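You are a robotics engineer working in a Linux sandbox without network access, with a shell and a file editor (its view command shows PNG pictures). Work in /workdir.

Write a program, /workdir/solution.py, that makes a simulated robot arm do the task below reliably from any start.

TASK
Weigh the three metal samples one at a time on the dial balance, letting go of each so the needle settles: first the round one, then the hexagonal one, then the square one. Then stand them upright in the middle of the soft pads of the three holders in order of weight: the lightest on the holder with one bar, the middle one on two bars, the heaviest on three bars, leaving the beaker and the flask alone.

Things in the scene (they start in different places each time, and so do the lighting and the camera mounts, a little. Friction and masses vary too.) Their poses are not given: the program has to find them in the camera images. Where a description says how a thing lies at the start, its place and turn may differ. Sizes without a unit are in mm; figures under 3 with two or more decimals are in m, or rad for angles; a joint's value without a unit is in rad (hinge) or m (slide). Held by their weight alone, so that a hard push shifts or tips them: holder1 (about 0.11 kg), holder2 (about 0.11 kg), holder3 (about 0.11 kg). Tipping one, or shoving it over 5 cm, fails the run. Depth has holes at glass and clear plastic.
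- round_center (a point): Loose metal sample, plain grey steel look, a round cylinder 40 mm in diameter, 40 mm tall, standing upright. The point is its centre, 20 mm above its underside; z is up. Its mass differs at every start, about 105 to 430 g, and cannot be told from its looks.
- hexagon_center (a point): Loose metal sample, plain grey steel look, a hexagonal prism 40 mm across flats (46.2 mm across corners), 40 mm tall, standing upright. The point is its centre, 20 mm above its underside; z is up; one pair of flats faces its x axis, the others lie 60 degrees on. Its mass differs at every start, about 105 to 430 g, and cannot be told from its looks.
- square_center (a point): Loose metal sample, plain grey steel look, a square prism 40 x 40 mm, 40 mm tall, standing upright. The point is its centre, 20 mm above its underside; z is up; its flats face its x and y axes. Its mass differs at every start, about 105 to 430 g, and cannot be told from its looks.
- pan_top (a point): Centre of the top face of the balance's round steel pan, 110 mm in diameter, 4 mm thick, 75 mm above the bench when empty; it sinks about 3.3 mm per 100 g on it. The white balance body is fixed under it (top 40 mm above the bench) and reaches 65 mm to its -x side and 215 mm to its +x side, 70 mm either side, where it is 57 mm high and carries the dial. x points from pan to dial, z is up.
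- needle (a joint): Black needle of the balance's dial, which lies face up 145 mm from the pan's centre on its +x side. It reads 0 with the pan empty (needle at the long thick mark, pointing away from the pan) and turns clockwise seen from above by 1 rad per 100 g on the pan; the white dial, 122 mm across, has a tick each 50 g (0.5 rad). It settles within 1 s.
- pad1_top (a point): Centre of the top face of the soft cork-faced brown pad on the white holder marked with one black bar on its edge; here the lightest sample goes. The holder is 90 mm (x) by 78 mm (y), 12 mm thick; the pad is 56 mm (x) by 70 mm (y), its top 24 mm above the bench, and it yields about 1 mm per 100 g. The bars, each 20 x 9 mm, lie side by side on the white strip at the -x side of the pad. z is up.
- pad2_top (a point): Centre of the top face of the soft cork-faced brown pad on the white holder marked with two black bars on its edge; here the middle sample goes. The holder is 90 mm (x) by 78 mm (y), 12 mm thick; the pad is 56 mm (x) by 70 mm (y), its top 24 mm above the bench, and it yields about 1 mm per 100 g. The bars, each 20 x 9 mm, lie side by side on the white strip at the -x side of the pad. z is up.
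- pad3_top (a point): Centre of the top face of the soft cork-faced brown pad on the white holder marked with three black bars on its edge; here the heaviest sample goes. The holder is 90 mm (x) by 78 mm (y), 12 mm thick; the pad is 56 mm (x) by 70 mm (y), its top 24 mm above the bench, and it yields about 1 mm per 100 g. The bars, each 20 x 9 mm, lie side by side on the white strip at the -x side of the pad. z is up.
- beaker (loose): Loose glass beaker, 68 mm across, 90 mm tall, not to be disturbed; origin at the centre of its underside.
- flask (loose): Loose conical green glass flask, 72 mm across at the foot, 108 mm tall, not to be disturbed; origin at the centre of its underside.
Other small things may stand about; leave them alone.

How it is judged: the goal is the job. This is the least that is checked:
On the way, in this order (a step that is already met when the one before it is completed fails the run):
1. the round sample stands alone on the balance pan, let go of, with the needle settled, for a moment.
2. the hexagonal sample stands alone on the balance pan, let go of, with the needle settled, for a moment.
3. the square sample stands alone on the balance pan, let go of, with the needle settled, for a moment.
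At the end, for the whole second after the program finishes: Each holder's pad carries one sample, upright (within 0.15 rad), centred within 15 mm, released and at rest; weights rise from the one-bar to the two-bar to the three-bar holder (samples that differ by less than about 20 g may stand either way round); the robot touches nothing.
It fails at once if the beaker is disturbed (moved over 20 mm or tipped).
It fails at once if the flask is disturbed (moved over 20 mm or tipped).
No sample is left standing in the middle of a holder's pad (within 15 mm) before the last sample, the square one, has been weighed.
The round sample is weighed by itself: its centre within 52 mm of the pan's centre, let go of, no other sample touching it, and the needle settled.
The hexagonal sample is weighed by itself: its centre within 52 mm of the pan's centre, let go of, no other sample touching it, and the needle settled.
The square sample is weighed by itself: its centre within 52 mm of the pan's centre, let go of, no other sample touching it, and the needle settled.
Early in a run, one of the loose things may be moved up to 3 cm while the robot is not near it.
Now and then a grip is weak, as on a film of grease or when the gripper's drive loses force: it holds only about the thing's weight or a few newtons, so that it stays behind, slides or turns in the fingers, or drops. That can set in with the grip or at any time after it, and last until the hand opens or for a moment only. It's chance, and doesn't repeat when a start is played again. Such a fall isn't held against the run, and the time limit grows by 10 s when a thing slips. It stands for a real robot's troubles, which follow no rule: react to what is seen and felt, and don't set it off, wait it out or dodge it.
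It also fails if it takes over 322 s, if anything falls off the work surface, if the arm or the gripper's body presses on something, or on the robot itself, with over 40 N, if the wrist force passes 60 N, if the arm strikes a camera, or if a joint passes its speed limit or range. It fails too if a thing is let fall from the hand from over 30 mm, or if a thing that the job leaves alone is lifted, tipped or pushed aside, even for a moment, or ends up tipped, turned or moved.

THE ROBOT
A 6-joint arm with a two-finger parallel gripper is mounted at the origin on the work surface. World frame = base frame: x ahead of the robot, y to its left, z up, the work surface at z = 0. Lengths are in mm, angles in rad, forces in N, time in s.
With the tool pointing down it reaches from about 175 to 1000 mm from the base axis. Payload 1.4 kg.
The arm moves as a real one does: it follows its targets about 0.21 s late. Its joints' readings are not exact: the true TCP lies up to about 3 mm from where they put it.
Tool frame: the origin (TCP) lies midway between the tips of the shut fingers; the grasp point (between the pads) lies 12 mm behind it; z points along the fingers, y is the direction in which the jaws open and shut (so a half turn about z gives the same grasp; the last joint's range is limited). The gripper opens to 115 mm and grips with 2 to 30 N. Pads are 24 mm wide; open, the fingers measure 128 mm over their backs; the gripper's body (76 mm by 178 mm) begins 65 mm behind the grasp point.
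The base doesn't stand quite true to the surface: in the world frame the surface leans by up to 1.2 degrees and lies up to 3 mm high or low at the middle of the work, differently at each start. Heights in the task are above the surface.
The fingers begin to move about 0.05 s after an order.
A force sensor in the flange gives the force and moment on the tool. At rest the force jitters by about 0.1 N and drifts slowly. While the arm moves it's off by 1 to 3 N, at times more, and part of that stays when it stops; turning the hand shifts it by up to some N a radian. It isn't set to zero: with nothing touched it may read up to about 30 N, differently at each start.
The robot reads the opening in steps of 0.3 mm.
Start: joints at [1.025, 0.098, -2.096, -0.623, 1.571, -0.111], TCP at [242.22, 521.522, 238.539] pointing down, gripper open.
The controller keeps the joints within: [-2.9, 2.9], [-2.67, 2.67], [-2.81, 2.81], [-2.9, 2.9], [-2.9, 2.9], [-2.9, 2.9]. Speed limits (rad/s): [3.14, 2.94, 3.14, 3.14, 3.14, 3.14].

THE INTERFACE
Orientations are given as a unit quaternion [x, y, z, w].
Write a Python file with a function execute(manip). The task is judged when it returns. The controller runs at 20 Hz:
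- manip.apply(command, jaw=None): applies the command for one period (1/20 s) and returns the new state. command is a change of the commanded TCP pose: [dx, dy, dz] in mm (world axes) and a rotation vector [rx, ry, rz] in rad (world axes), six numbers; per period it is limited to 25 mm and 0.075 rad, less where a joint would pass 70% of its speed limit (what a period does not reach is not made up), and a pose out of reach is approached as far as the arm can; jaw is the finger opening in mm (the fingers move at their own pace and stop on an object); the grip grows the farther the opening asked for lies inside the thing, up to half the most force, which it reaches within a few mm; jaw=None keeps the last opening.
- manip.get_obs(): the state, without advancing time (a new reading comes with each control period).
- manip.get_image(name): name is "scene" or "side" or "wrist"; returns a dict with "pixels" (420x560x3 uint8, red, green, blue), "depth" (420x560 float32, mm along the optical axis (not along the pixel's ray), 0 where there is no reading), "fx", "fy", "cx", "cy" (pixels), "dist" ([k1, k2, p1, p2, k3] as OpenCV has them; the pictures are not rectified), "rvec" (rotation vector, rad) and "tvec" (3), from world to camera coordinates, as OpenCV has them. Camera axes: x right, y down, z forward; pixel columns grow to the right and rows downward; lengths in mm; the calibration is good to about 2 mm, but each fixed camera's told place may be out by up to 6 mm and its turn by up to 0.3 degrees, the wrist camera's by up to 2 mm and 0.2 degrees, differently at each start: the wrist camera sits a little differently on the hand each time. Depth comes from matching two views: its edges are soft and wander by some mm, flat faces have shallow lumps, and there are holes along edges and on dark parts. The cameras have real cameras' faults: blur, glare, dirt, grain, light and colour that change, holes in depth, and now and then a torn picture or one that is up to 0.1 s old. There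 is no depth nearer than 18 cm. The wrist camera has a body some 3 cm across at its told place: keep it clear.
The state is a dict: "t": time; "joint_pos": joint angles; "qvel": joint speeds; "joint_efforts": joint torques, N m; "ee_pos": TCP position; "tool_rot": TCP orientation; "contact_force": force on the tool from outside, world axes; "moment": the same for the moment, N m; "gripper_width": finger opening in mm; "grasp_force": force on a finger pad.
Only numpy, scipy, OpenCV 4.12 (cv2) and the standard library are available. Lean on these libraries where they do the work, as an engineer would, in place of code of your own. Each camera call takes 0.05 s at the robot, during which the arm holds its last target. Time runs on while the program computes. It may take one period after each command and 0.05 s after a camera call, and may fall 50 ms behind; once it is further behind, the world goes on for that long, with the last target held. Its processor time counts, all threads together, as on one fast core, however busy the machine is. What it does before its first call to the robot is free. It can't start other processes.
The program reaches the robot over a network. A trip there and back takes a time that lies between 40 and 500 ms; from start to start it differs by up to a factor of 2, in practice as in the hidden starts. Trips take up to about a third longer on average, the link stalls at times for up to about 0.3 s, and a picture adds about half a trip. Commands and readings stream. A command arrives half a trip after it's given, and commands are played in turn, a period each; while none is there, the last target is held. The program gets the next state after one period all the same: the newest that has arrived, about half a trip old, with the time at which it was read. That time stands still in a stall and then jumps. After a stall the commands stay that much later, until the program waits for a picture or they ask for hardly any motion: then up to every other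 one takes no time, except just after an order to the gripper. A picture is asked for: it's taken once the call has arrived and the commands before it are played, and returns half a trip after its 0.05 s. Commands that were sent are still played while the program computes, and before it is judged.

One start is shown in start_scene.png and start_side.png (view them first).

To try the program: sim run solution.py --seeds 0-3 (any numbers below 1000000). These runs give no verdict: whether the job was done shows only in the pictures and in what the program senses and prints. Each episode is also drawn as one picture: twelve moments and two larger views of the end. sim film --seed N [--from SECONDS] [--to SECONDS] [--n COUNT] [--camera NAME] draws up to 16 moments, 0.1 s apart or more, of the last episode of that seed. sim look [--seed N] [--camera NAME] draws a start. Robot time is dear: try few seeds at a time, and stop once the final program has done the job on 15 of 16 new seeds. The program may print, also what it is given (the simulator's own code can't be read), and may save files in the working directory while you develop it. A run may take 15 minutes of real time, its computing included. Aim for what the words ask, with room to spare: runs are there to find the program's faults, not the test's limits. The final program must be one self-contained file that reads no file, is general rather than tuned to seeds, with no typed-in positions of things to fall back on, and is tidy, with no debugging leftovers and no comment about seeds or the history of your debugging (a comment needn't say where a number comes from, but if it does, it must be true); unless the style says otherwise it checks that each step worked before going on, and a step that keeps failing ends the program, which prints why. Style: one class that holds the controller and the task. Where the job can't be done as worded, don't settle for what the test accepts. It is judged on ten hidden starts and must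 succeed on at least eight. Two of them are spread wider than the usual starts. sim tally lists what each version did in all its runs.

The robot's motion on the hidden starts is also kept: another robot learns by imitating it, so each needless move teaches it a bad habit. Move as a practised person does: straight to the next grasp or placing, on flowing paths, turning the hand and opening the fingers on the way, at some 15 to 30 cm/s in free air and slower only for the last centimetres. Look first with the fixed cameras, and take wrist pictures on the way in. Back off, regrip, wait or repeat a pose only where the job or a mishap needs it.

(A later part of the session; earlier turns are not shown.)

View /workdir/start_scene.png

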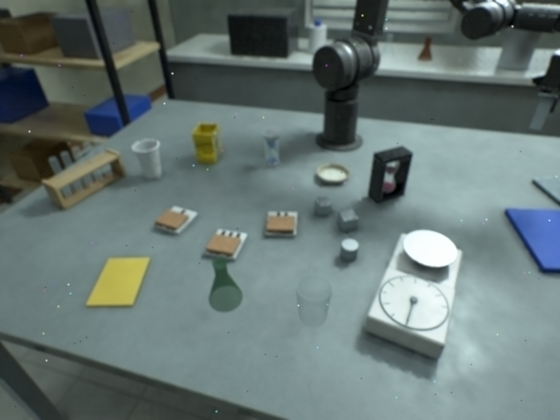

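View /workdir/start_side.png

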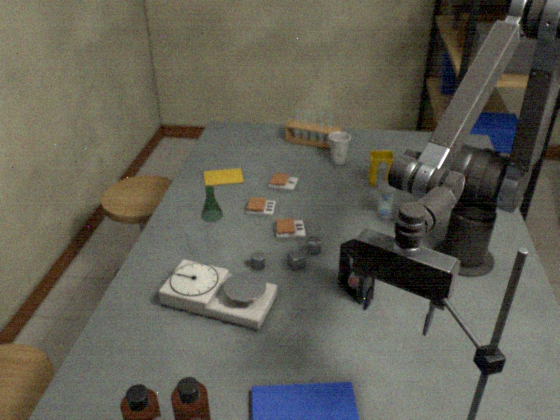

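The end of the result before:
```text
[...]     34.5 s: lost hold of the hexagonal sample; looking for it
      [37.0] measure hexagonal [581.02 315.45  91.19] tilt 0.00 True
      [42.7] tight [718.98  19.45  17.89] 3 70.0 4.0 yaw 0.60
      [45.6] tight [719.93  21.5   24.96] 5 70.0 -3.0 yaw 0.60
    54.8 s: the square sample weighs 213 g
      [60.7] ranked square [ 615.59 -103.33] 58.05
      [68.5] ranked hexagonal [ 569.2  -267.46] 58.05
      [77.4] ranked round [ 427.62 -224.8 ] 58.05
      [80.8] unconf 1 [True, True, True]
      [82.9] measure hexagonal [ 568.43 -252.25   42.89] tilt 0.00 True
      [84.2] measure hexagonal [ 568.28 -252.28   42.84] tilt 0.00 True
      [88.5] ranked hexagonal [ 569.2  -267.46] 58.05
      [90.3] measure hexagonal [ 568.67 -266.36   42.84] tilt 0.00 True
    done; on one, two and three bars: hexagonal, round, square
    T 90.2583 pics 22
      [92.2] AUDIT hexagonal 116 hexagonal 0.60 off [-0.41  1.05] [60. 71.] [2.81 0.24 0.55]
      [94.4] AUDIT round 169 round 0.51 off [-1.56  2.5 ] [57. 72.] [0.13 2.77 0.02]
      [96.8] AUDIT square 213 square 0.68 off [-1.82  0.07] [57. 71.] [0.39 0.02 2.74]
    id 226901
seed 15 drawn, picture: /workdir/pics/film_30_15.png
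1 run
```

```bash
cd /workdir; md5sum solution.py; sim run solution.py --seeds 100-107 | sed 's/peaks.*limit): //'
```

```text
4ef8d4006c4dd5ca76f7424df2ed63c2  solution.py
seed 100: ran (66.63 s, 2.21 s of it while the program computed)
  {'wrist_N': 6.38, 'joint_speed': 0.36}
  printed:
    16.4 s: the round sample weighs 127 g
    29.9 s: the hexagonal sample weighs 274 g
    44.3 s: the square sample weighs 281 g
    done; on one, two and three bars: round, hexagonal, square
seed 101: ran (66.7 s, 2.31 s of it while the program computed)
  {'wrist_N': 6.37, 'joint_speed': 0.33}
  printed:
    16.6 s: the round sample weighs 272 g
    31.1 s: the hexagonal sample weighs 398 g
    44.6 s: the square sample weighs 336 g
    done; on one, two and three bars: round, square, hexagonal
seed 102: ran (66.46 s, 2.04 s of it while the program computed)
  {'wrist_N': 7.03, 'joint_speed': 0.25}
  printed:
    16.7 s: the round sample weighs 190 g
    30.2 s: the hexagonal sample weighs 149 g
    43.7 s: the square sample weighs 301 g
    done; on one, two and three bars: hexagonal, round, square
seed 103: ran (64.28 s, 2.12 s of it while the program computed)
  {'wrist_N': 6.54, 'joint_speed': 0.25}
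  printed:
    15.6 s: the round sample weighs 320 g
    29.4 s: the hexagonal sample weighs 195 g
    42.9 s: the square sample weighs 377 g
    done; on one, two and three bars: hexagonal, round, square
seed 104: ran (76.48 s, 2.33 s of it while the program computed)
  {'wrist_N': 6.48, 'joint_speed': 0.35}
  printed:
    17.7 s: the round sample weighs 279 g
    33.7 s: the hexagonal sample weighs 384 g
    48.5 s: the square sample weighs 140 g
    done; on one, two and three bars: square, round, hexagonal
seed 105: ran (85.7 s, 2.67 s of it while the program computed)
  {'wrist_N': 6.66, 'joint_speed': 0.31}
  printed:
    18.7 s: the round sample weighs 318 g
    20.0 s: lost hold of the round sample; looking for it
    26.3 s: lost hold of the round sample; looking for it
    45.7 s: the hexagonal sample weighs 176 g
    61.8 s: the square sample weighs 189 g
    done; on one, two and three bars: hexagonal, square, round
seed 106: ran (71.69 s, 2.31 s of it while the program computed)
  {'wrist_N': 7.12, 'joint_speed': 0.37}
  printed:
    17.7 s: the round sample weighs 389 g
    33.2 s: the hexagonal sample weighs 185 g
    47.8 s: the square sample weighs 397 g
    done; on one, two and three bars: hexagonal, round, square
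seed 107: ran (65.85 s, 2.38 s of it while the program computed)
  {'wrist_N': 6.64, 'joint_speed': 0.24}
  printed:
    16.3 s: the round sample weighs 427 g
    30.5 s: the hexagonal sample weighs 244 g
    44.7 s: the square sample weighs 162 g
    done; on one, two and three bars: square, hexagonal, round
seed 100 drawn, picture: /workdir/pics/film_38_100.png
seed 101 drawn, picture: /workdir/pics/film_38_101.png
seed 102 drawn, picture: /workdir/pics/film_38_102.png
seed 103 drawn, picture: /workdir/pics/film_38_103.png
seed 104 drawn, picture: /workdir/pics/film_38_104.png
seed 105 drawn, picture: /workdir/pics/film_38_105.png
seed 106 drawn, picture: /workdir/pics/film_38_106.png
seed 107 drawn, picture: /workdir/pics/film_38_107.png
8 run
```

```bash
cd /workdir; sim run solution.py --seeds 108-115 | sed 's/peaks.*limit): //' | grep -v drawn; cat > mont.py <<'E'
import cv2,glob,numpy as np
for name,a in(('o',100),('o2',108)):
    T=[]
    for s in range(a,a+8):
        im=cv2.imread(glob.glob(f'pics/film_*_{s}.png')[0])
        t=np.hstack([cv2.resize(im[675:,:600],(400,360)),cv2.resize(im[830:1030,760:1040],(504,360),interpolation=cv2.INTER_CUBIC)]);cv2.putText(t,str(s),(410,25),0,.8,(0,255,255),2);T.append(t)
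    cv2.imwrite(name+'.png',np.vstack([np.hstack(T[i:i+2]) for i in range(0,8,2)]))
E
python3 mont.py
```

View /workdir/o.png

View /workdir/o2.png

```text
seed 108: ran (69.98 s, 2.08 s of it while the program computed)
  {'wrist_N': 6.5, 'joint_speed': 0.3}
  printed:
    15.5 s: the round sample weighs 406 g
    28.9 s: the hexagonal sample weighs 220 g
    42.5 s: the square sample weighs 140 g
    done; on one, two and three bars: square, hexagonal, round
seed 109: ran (84.98 s, 2.17 s of it while the program computed)
  {'wrist_N': 6.75, 'joint_speed': 0.31}
  printed:
    17.9 s: the round sample weighs 416 g
    33.1 s: the hexagonal sample weighs 199 g
    34.5 s: lost hold of the hexagonal sample; looking for it
    47.4 s: weak grip on the square sample; gripping anew
    56.0 s: the square sample weighs 109 g
    done; on one, two and three bars: square, hexagonal, round
seed 110: ran (66.17 s, 2.19 s of it while the program computed)
  {'wrist_N': 7.65, 'joint_speed': 0.33}
  printed:
    16.2 s: the round sample weighs 283 g
    29.6 s: the hexagonal sample weighs 387 g
    43.5 s: the square sample weighs 196 g
    done; on one, two and three bars: square, round, hexagonal
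seed 111: ran (68.13 s, 2.33 s of it while the program computed)
  {'wrist_N': 7.46, 'joint_speed': 0.29}
  printed:
    16.6 s: the round sample weighs 142 g
    30.3 s: the hexagonal sample weighs 226 g
    44.6 s: the square sample weighs 261 g
    done; on one, two and three bars: round, hexagonal, square
seed 112: ran (87.08 s, 2.56 s of it while the program computed)
  {'wrist_N': 7.17, 'joint_speed': 0.34}
  printed:
    11.8 s: lost hold of the round sample; looking for it
    24.1 s: the round sample weighs 360 g
    40.1 s: the hexagonal sample weighs 160 g
    55.1 s: the square sample weighs 388 g
    done; on one, two and three bars: hexagonal, round, square
seed 113: ran (71.59 s, 2.19 s of it while the program computed)
  {'wrist_N': 7.6, 'joint_speed': 0.28}
  printed:
    18.8 s: the round sample weighs 368 g
    33.6 s: the hexagonal sample weighs 422 g
    48.5 s: the square sample weighs 418 g
    done; on one, two and three bars: round, square, hexagonal
seed 114: ran (68.93 s, 2.25 s of it while the program computed)
  {'wrist_N': 7.12, 'joint_speed': 0.26}
  printed:
    15.8 s: the round sample weighs 355 g
    28.5 s: the hexagonal sample weighs 421 g
    41.9 s: the square sample weighs 112 g
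    done; on one, two and three bars: square, round, hexagonal
seed 115: ran (79.48 s, 2.4 s of it while the program computed)
  {'wrist_N': 6.49, 'joint_speed': 0.28}
  printed:
    16.4 s: the round sample weighs 194 g
    30.8 s: the hexagonal sample weighs 223 g
    44.3 s: the square sample weighs 233 g
    54.0 s: lost hold of the round sample; looking for it
    68.7 s: lost hold of the hexagonal sample; looking for it
    done; on one, two and three bars: round, hexagonal, square
8 run
```

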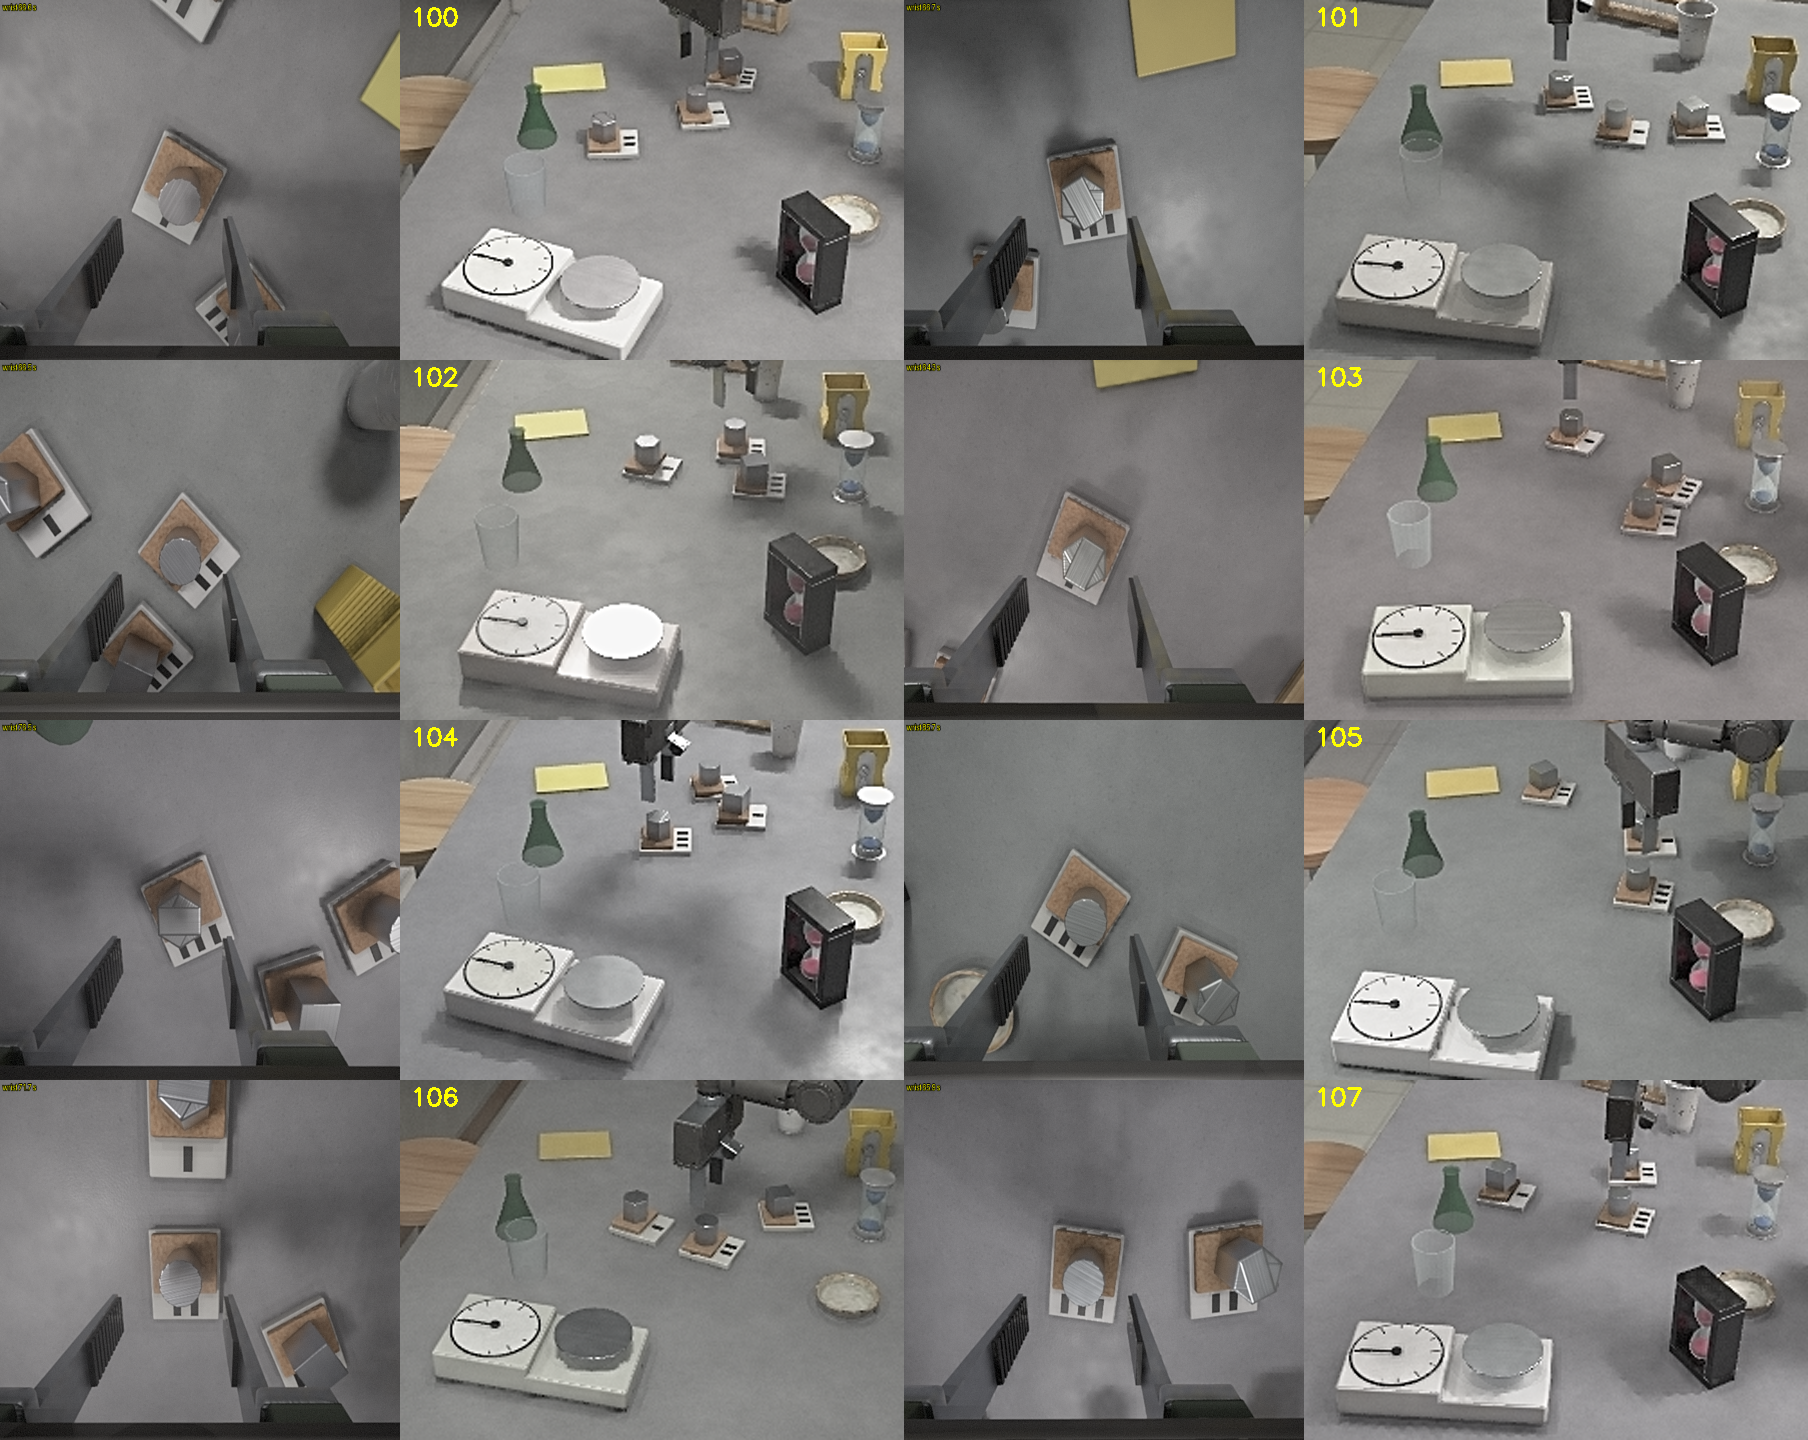

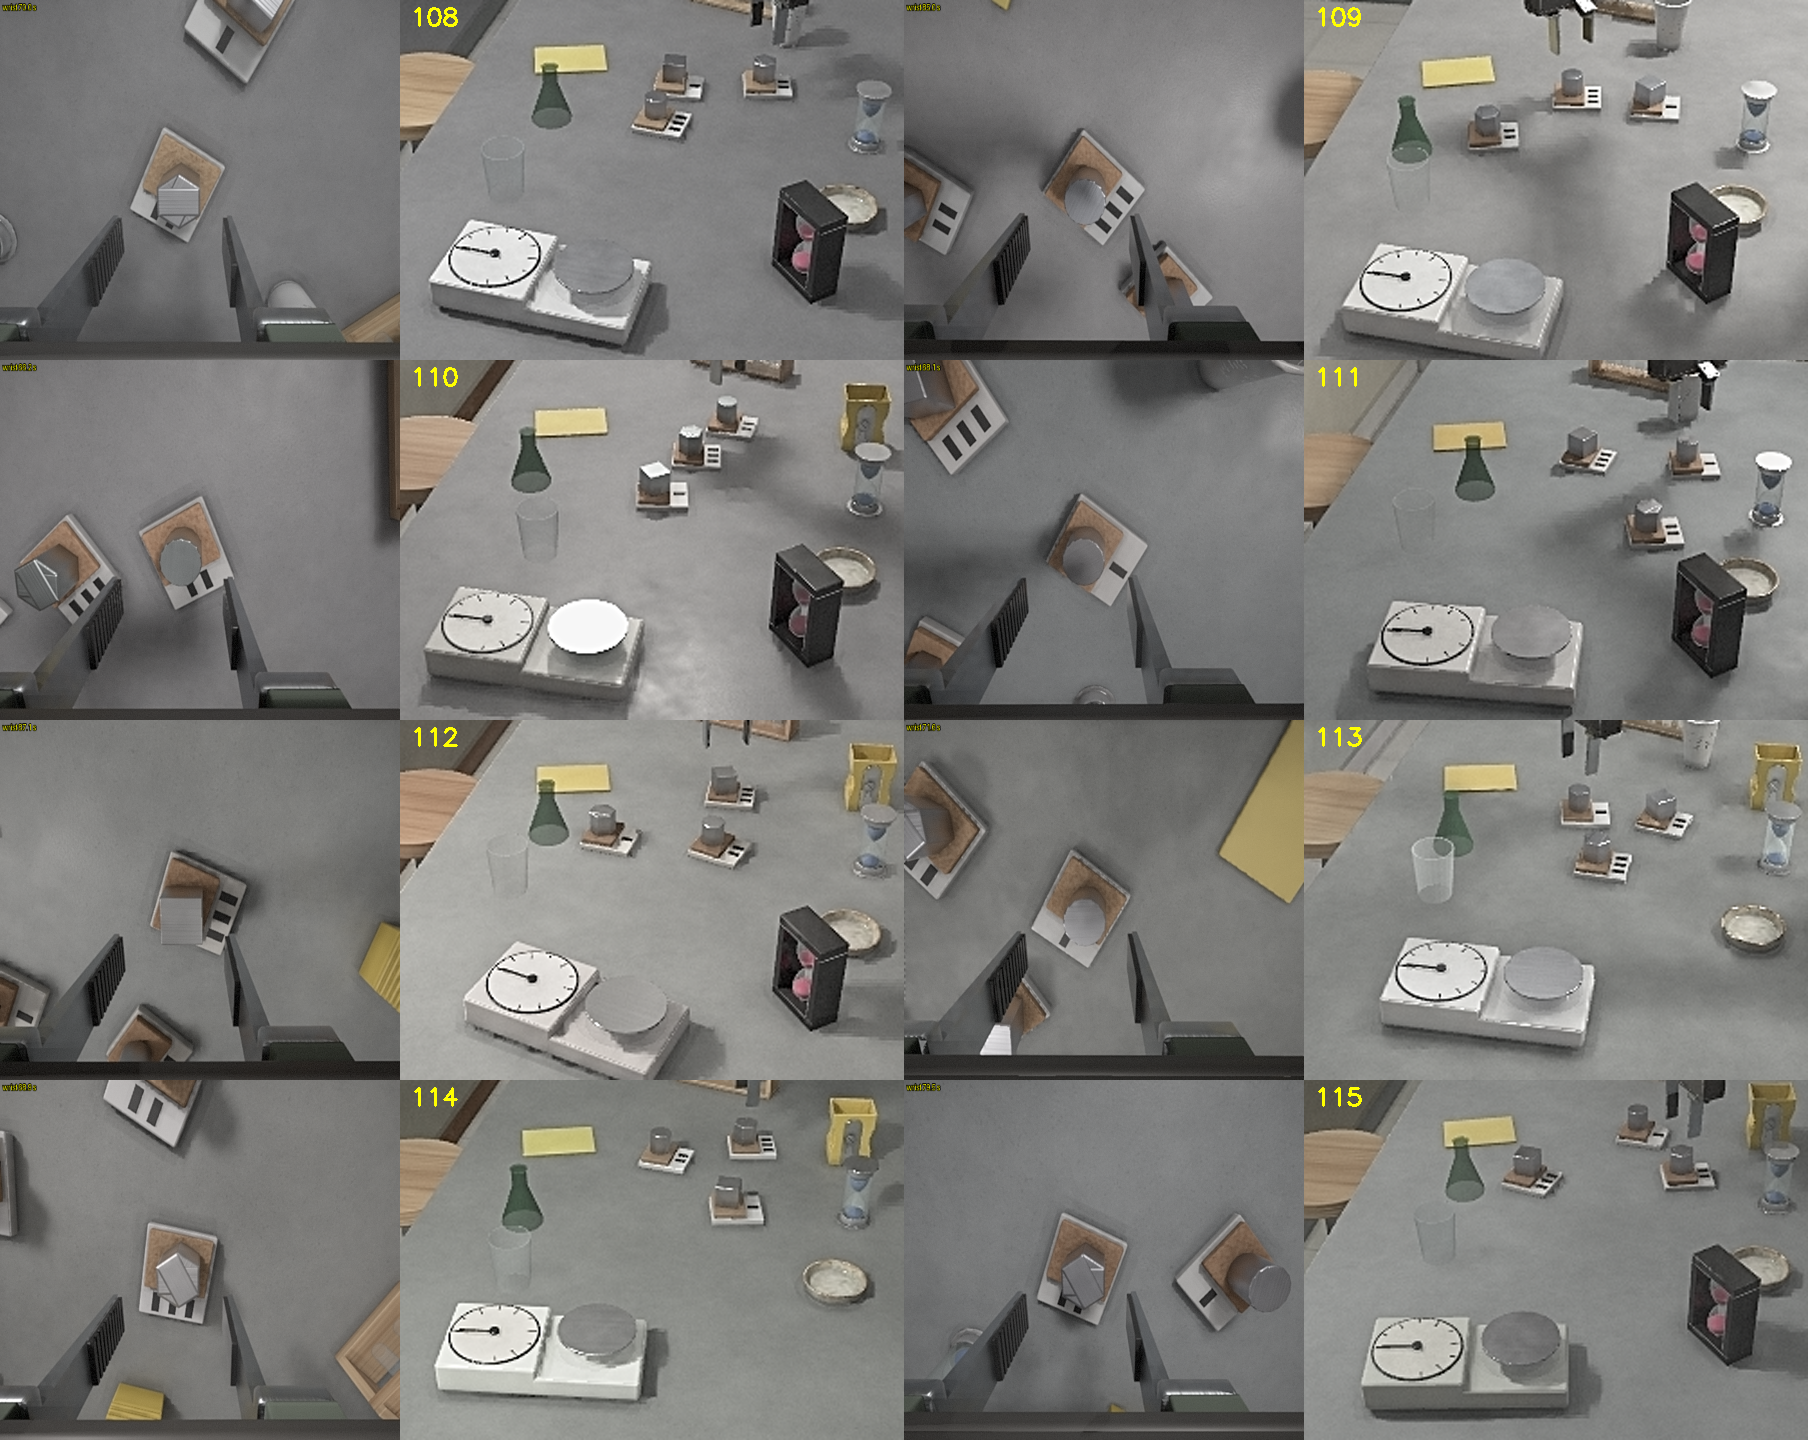

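```bash
cd /workdir; a=$(sim film --seed 112 --from 54 --to 87 --n 16 --camera scene | awk '{print $2}'); b=$(sim film --seed 105 --from 18.5 --to 28 --n 8 --camera scene| awk '{print $2}'); c=$(sim film --seed 115 --from 67 --to 71 --n 4 --camera scene| awk '{print $2}'); python3 -c "
import cv2,numpy as np
I=[cv2.imread(f) for f in '$a $b $c'.split()];cv2.imwrite('o.png',np.vstack([cv2.resize(i,None,fx=1200/i.shape[1],fy=1200/i.shape[1]) for i in I]))"; md5sum solution.py; grep -n -i "seed\|dbg\|open(" solution.py; sim tally
```

View /workdir/o.png

```text
4ef8d4006c4dd5ca76f7424df2ed63c2  solution.py
version 1, probe.py: 1 runs, on seeds 0; peak wrist force 0 N, highest fall 0 mm, largest shift of a thing to be left alone 0 mm
version 2, probe.py: 6 runs, on seeds 0-5; peak wrist force 1 N, highest fall 0 mm, largest shift of a thing to be left alone 0 mm
version 3, dbg.py: 2 runs, on seeds 0-1; peak wrist force 8 N, highest fall 0 mm, largest shift of a thing to be left alone 0 mm
version 4, dbg.py: 3 runs, on seeds 2-4; peak wrist force 61 N, highest fall 80 mm, largest shift of a thing to be left alone 1 mm
version 5, probe2.py: 1 runs, on seeds 0; peak wrist force 1 N, highest fall 0 mm, largest shift of a thing to be left alone 0 mm
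version 6, dbg.py: 3 runs, on seeds 2-4; peak wrist force 11 N, highest fall 67 mm, largest shift of a thing to be left alone 0 mm
version 7, dbg.py: 3 runs, on seeds 2-4; peak wrist force 11 N, highest fall 74 mm, largest shift of a thing to be left alone 0 mm
version 8, dbg.py: 8 runs, on seeds 5-12; peak wrist force 7 N, highest fall 2 mm, largest shift of a thing to be left alone 0 mm
version 9, dbg.py: 2 runs, on seeds 13-14; peak wrist force 35 N, highest fall 1 mm, largest shift of a thing to be left alone 0 mm
version 10, dbg.py: 1 runs, on seeds 15; peak wrist force 7 N, highest fall 0 mm, largest shift of a thing to be left alone 0 mm
version 11, solution.py as it stands: 16 runs, on seeds 100-115; peak wrist force 8 N, highest fall 2 mm, largest shift of a thing to be left alone 0 mm
```

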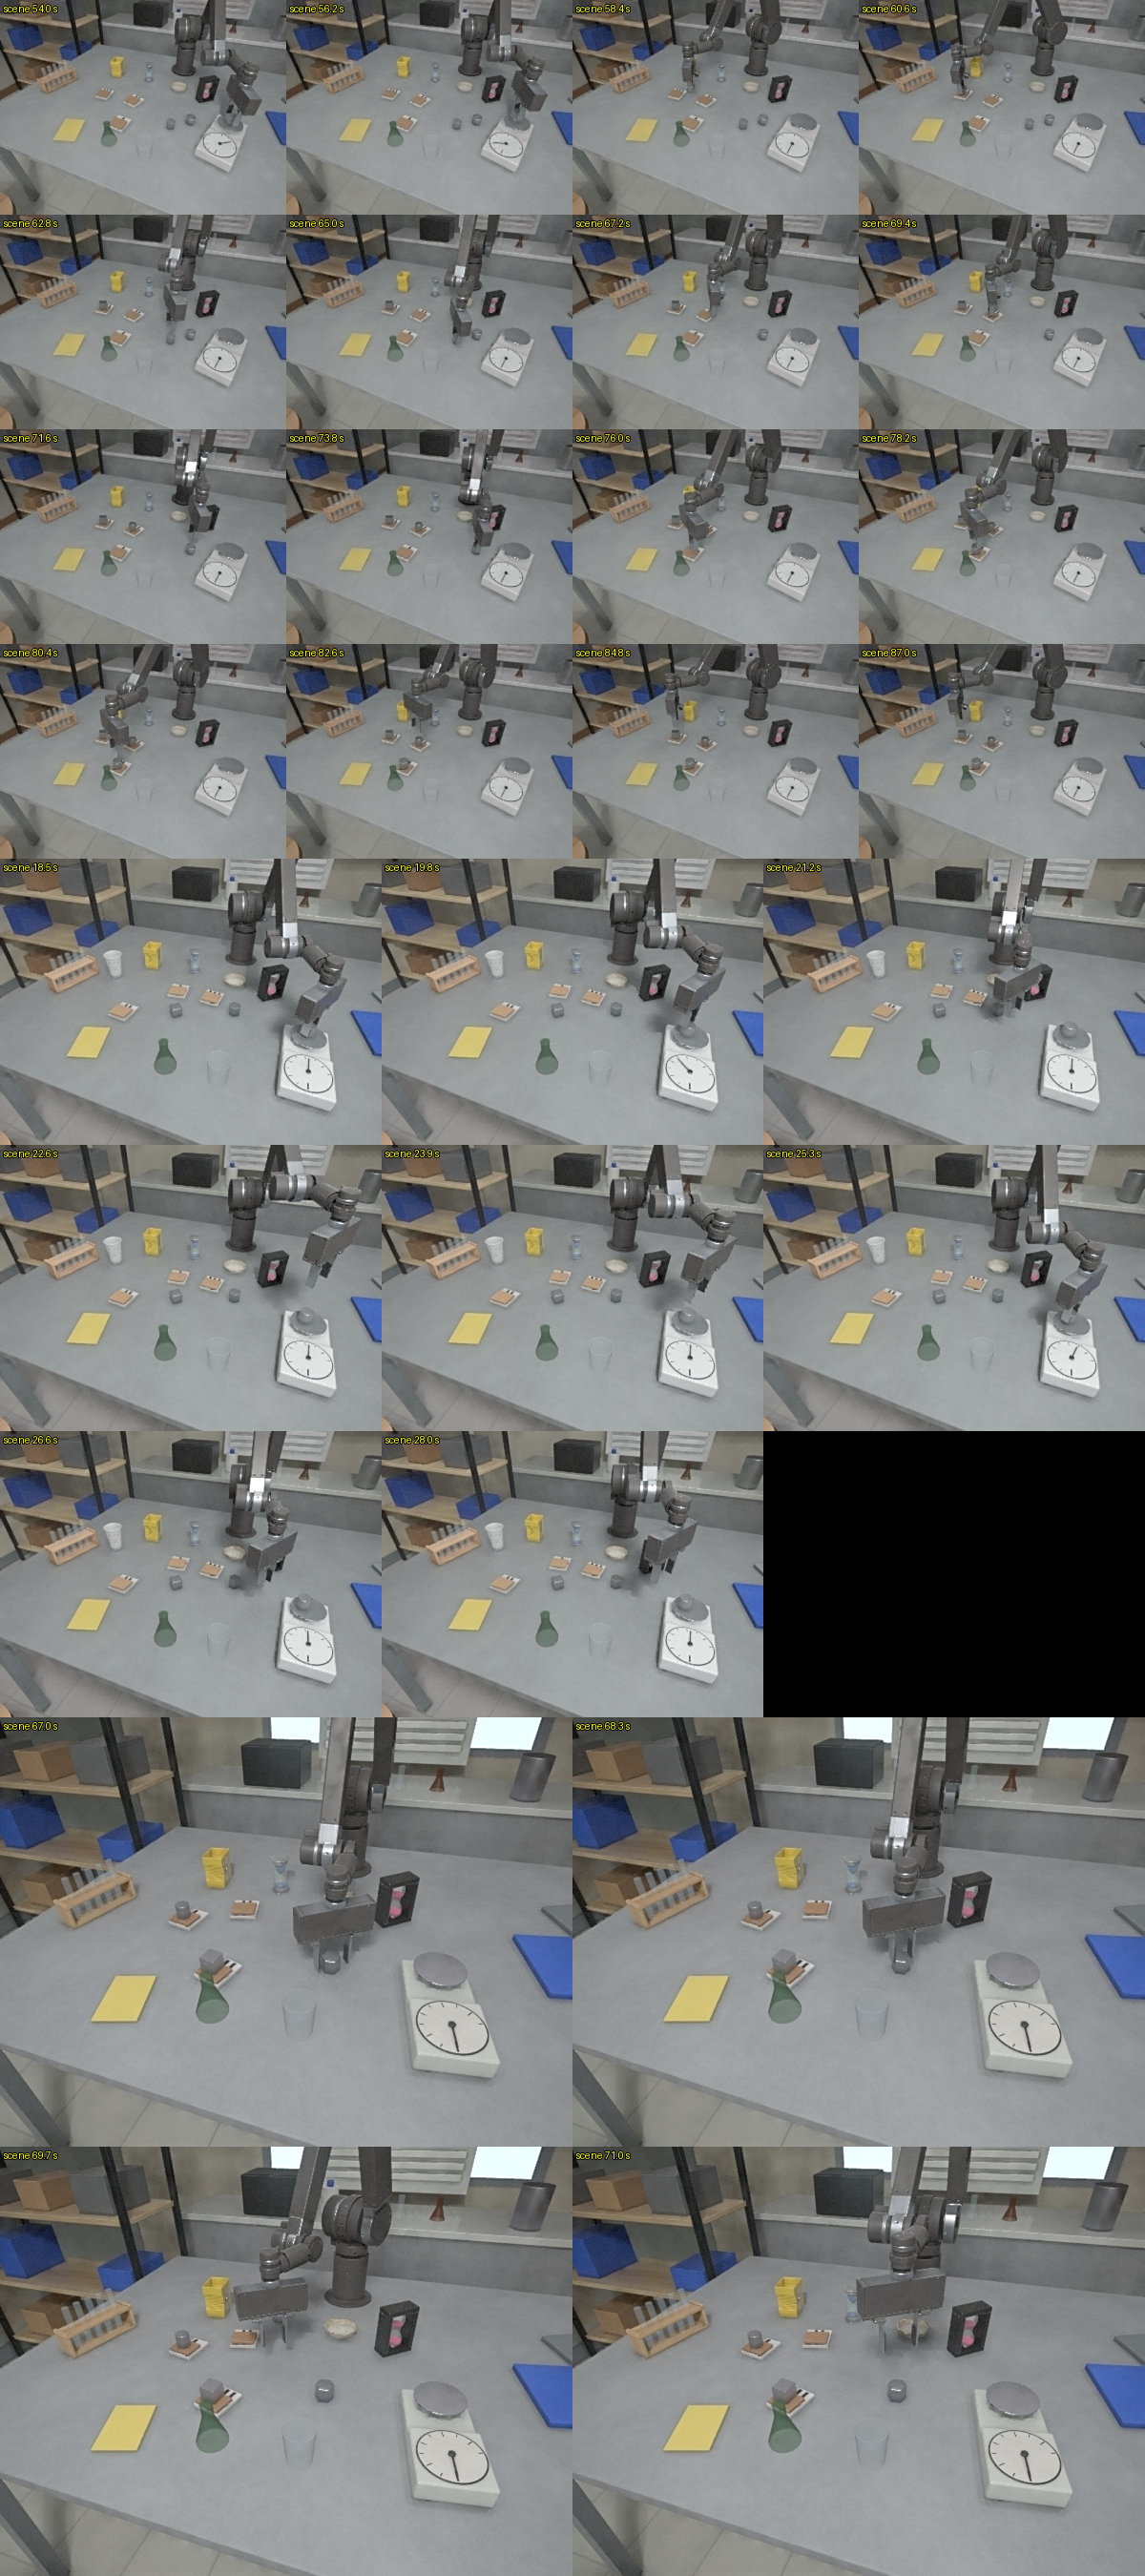

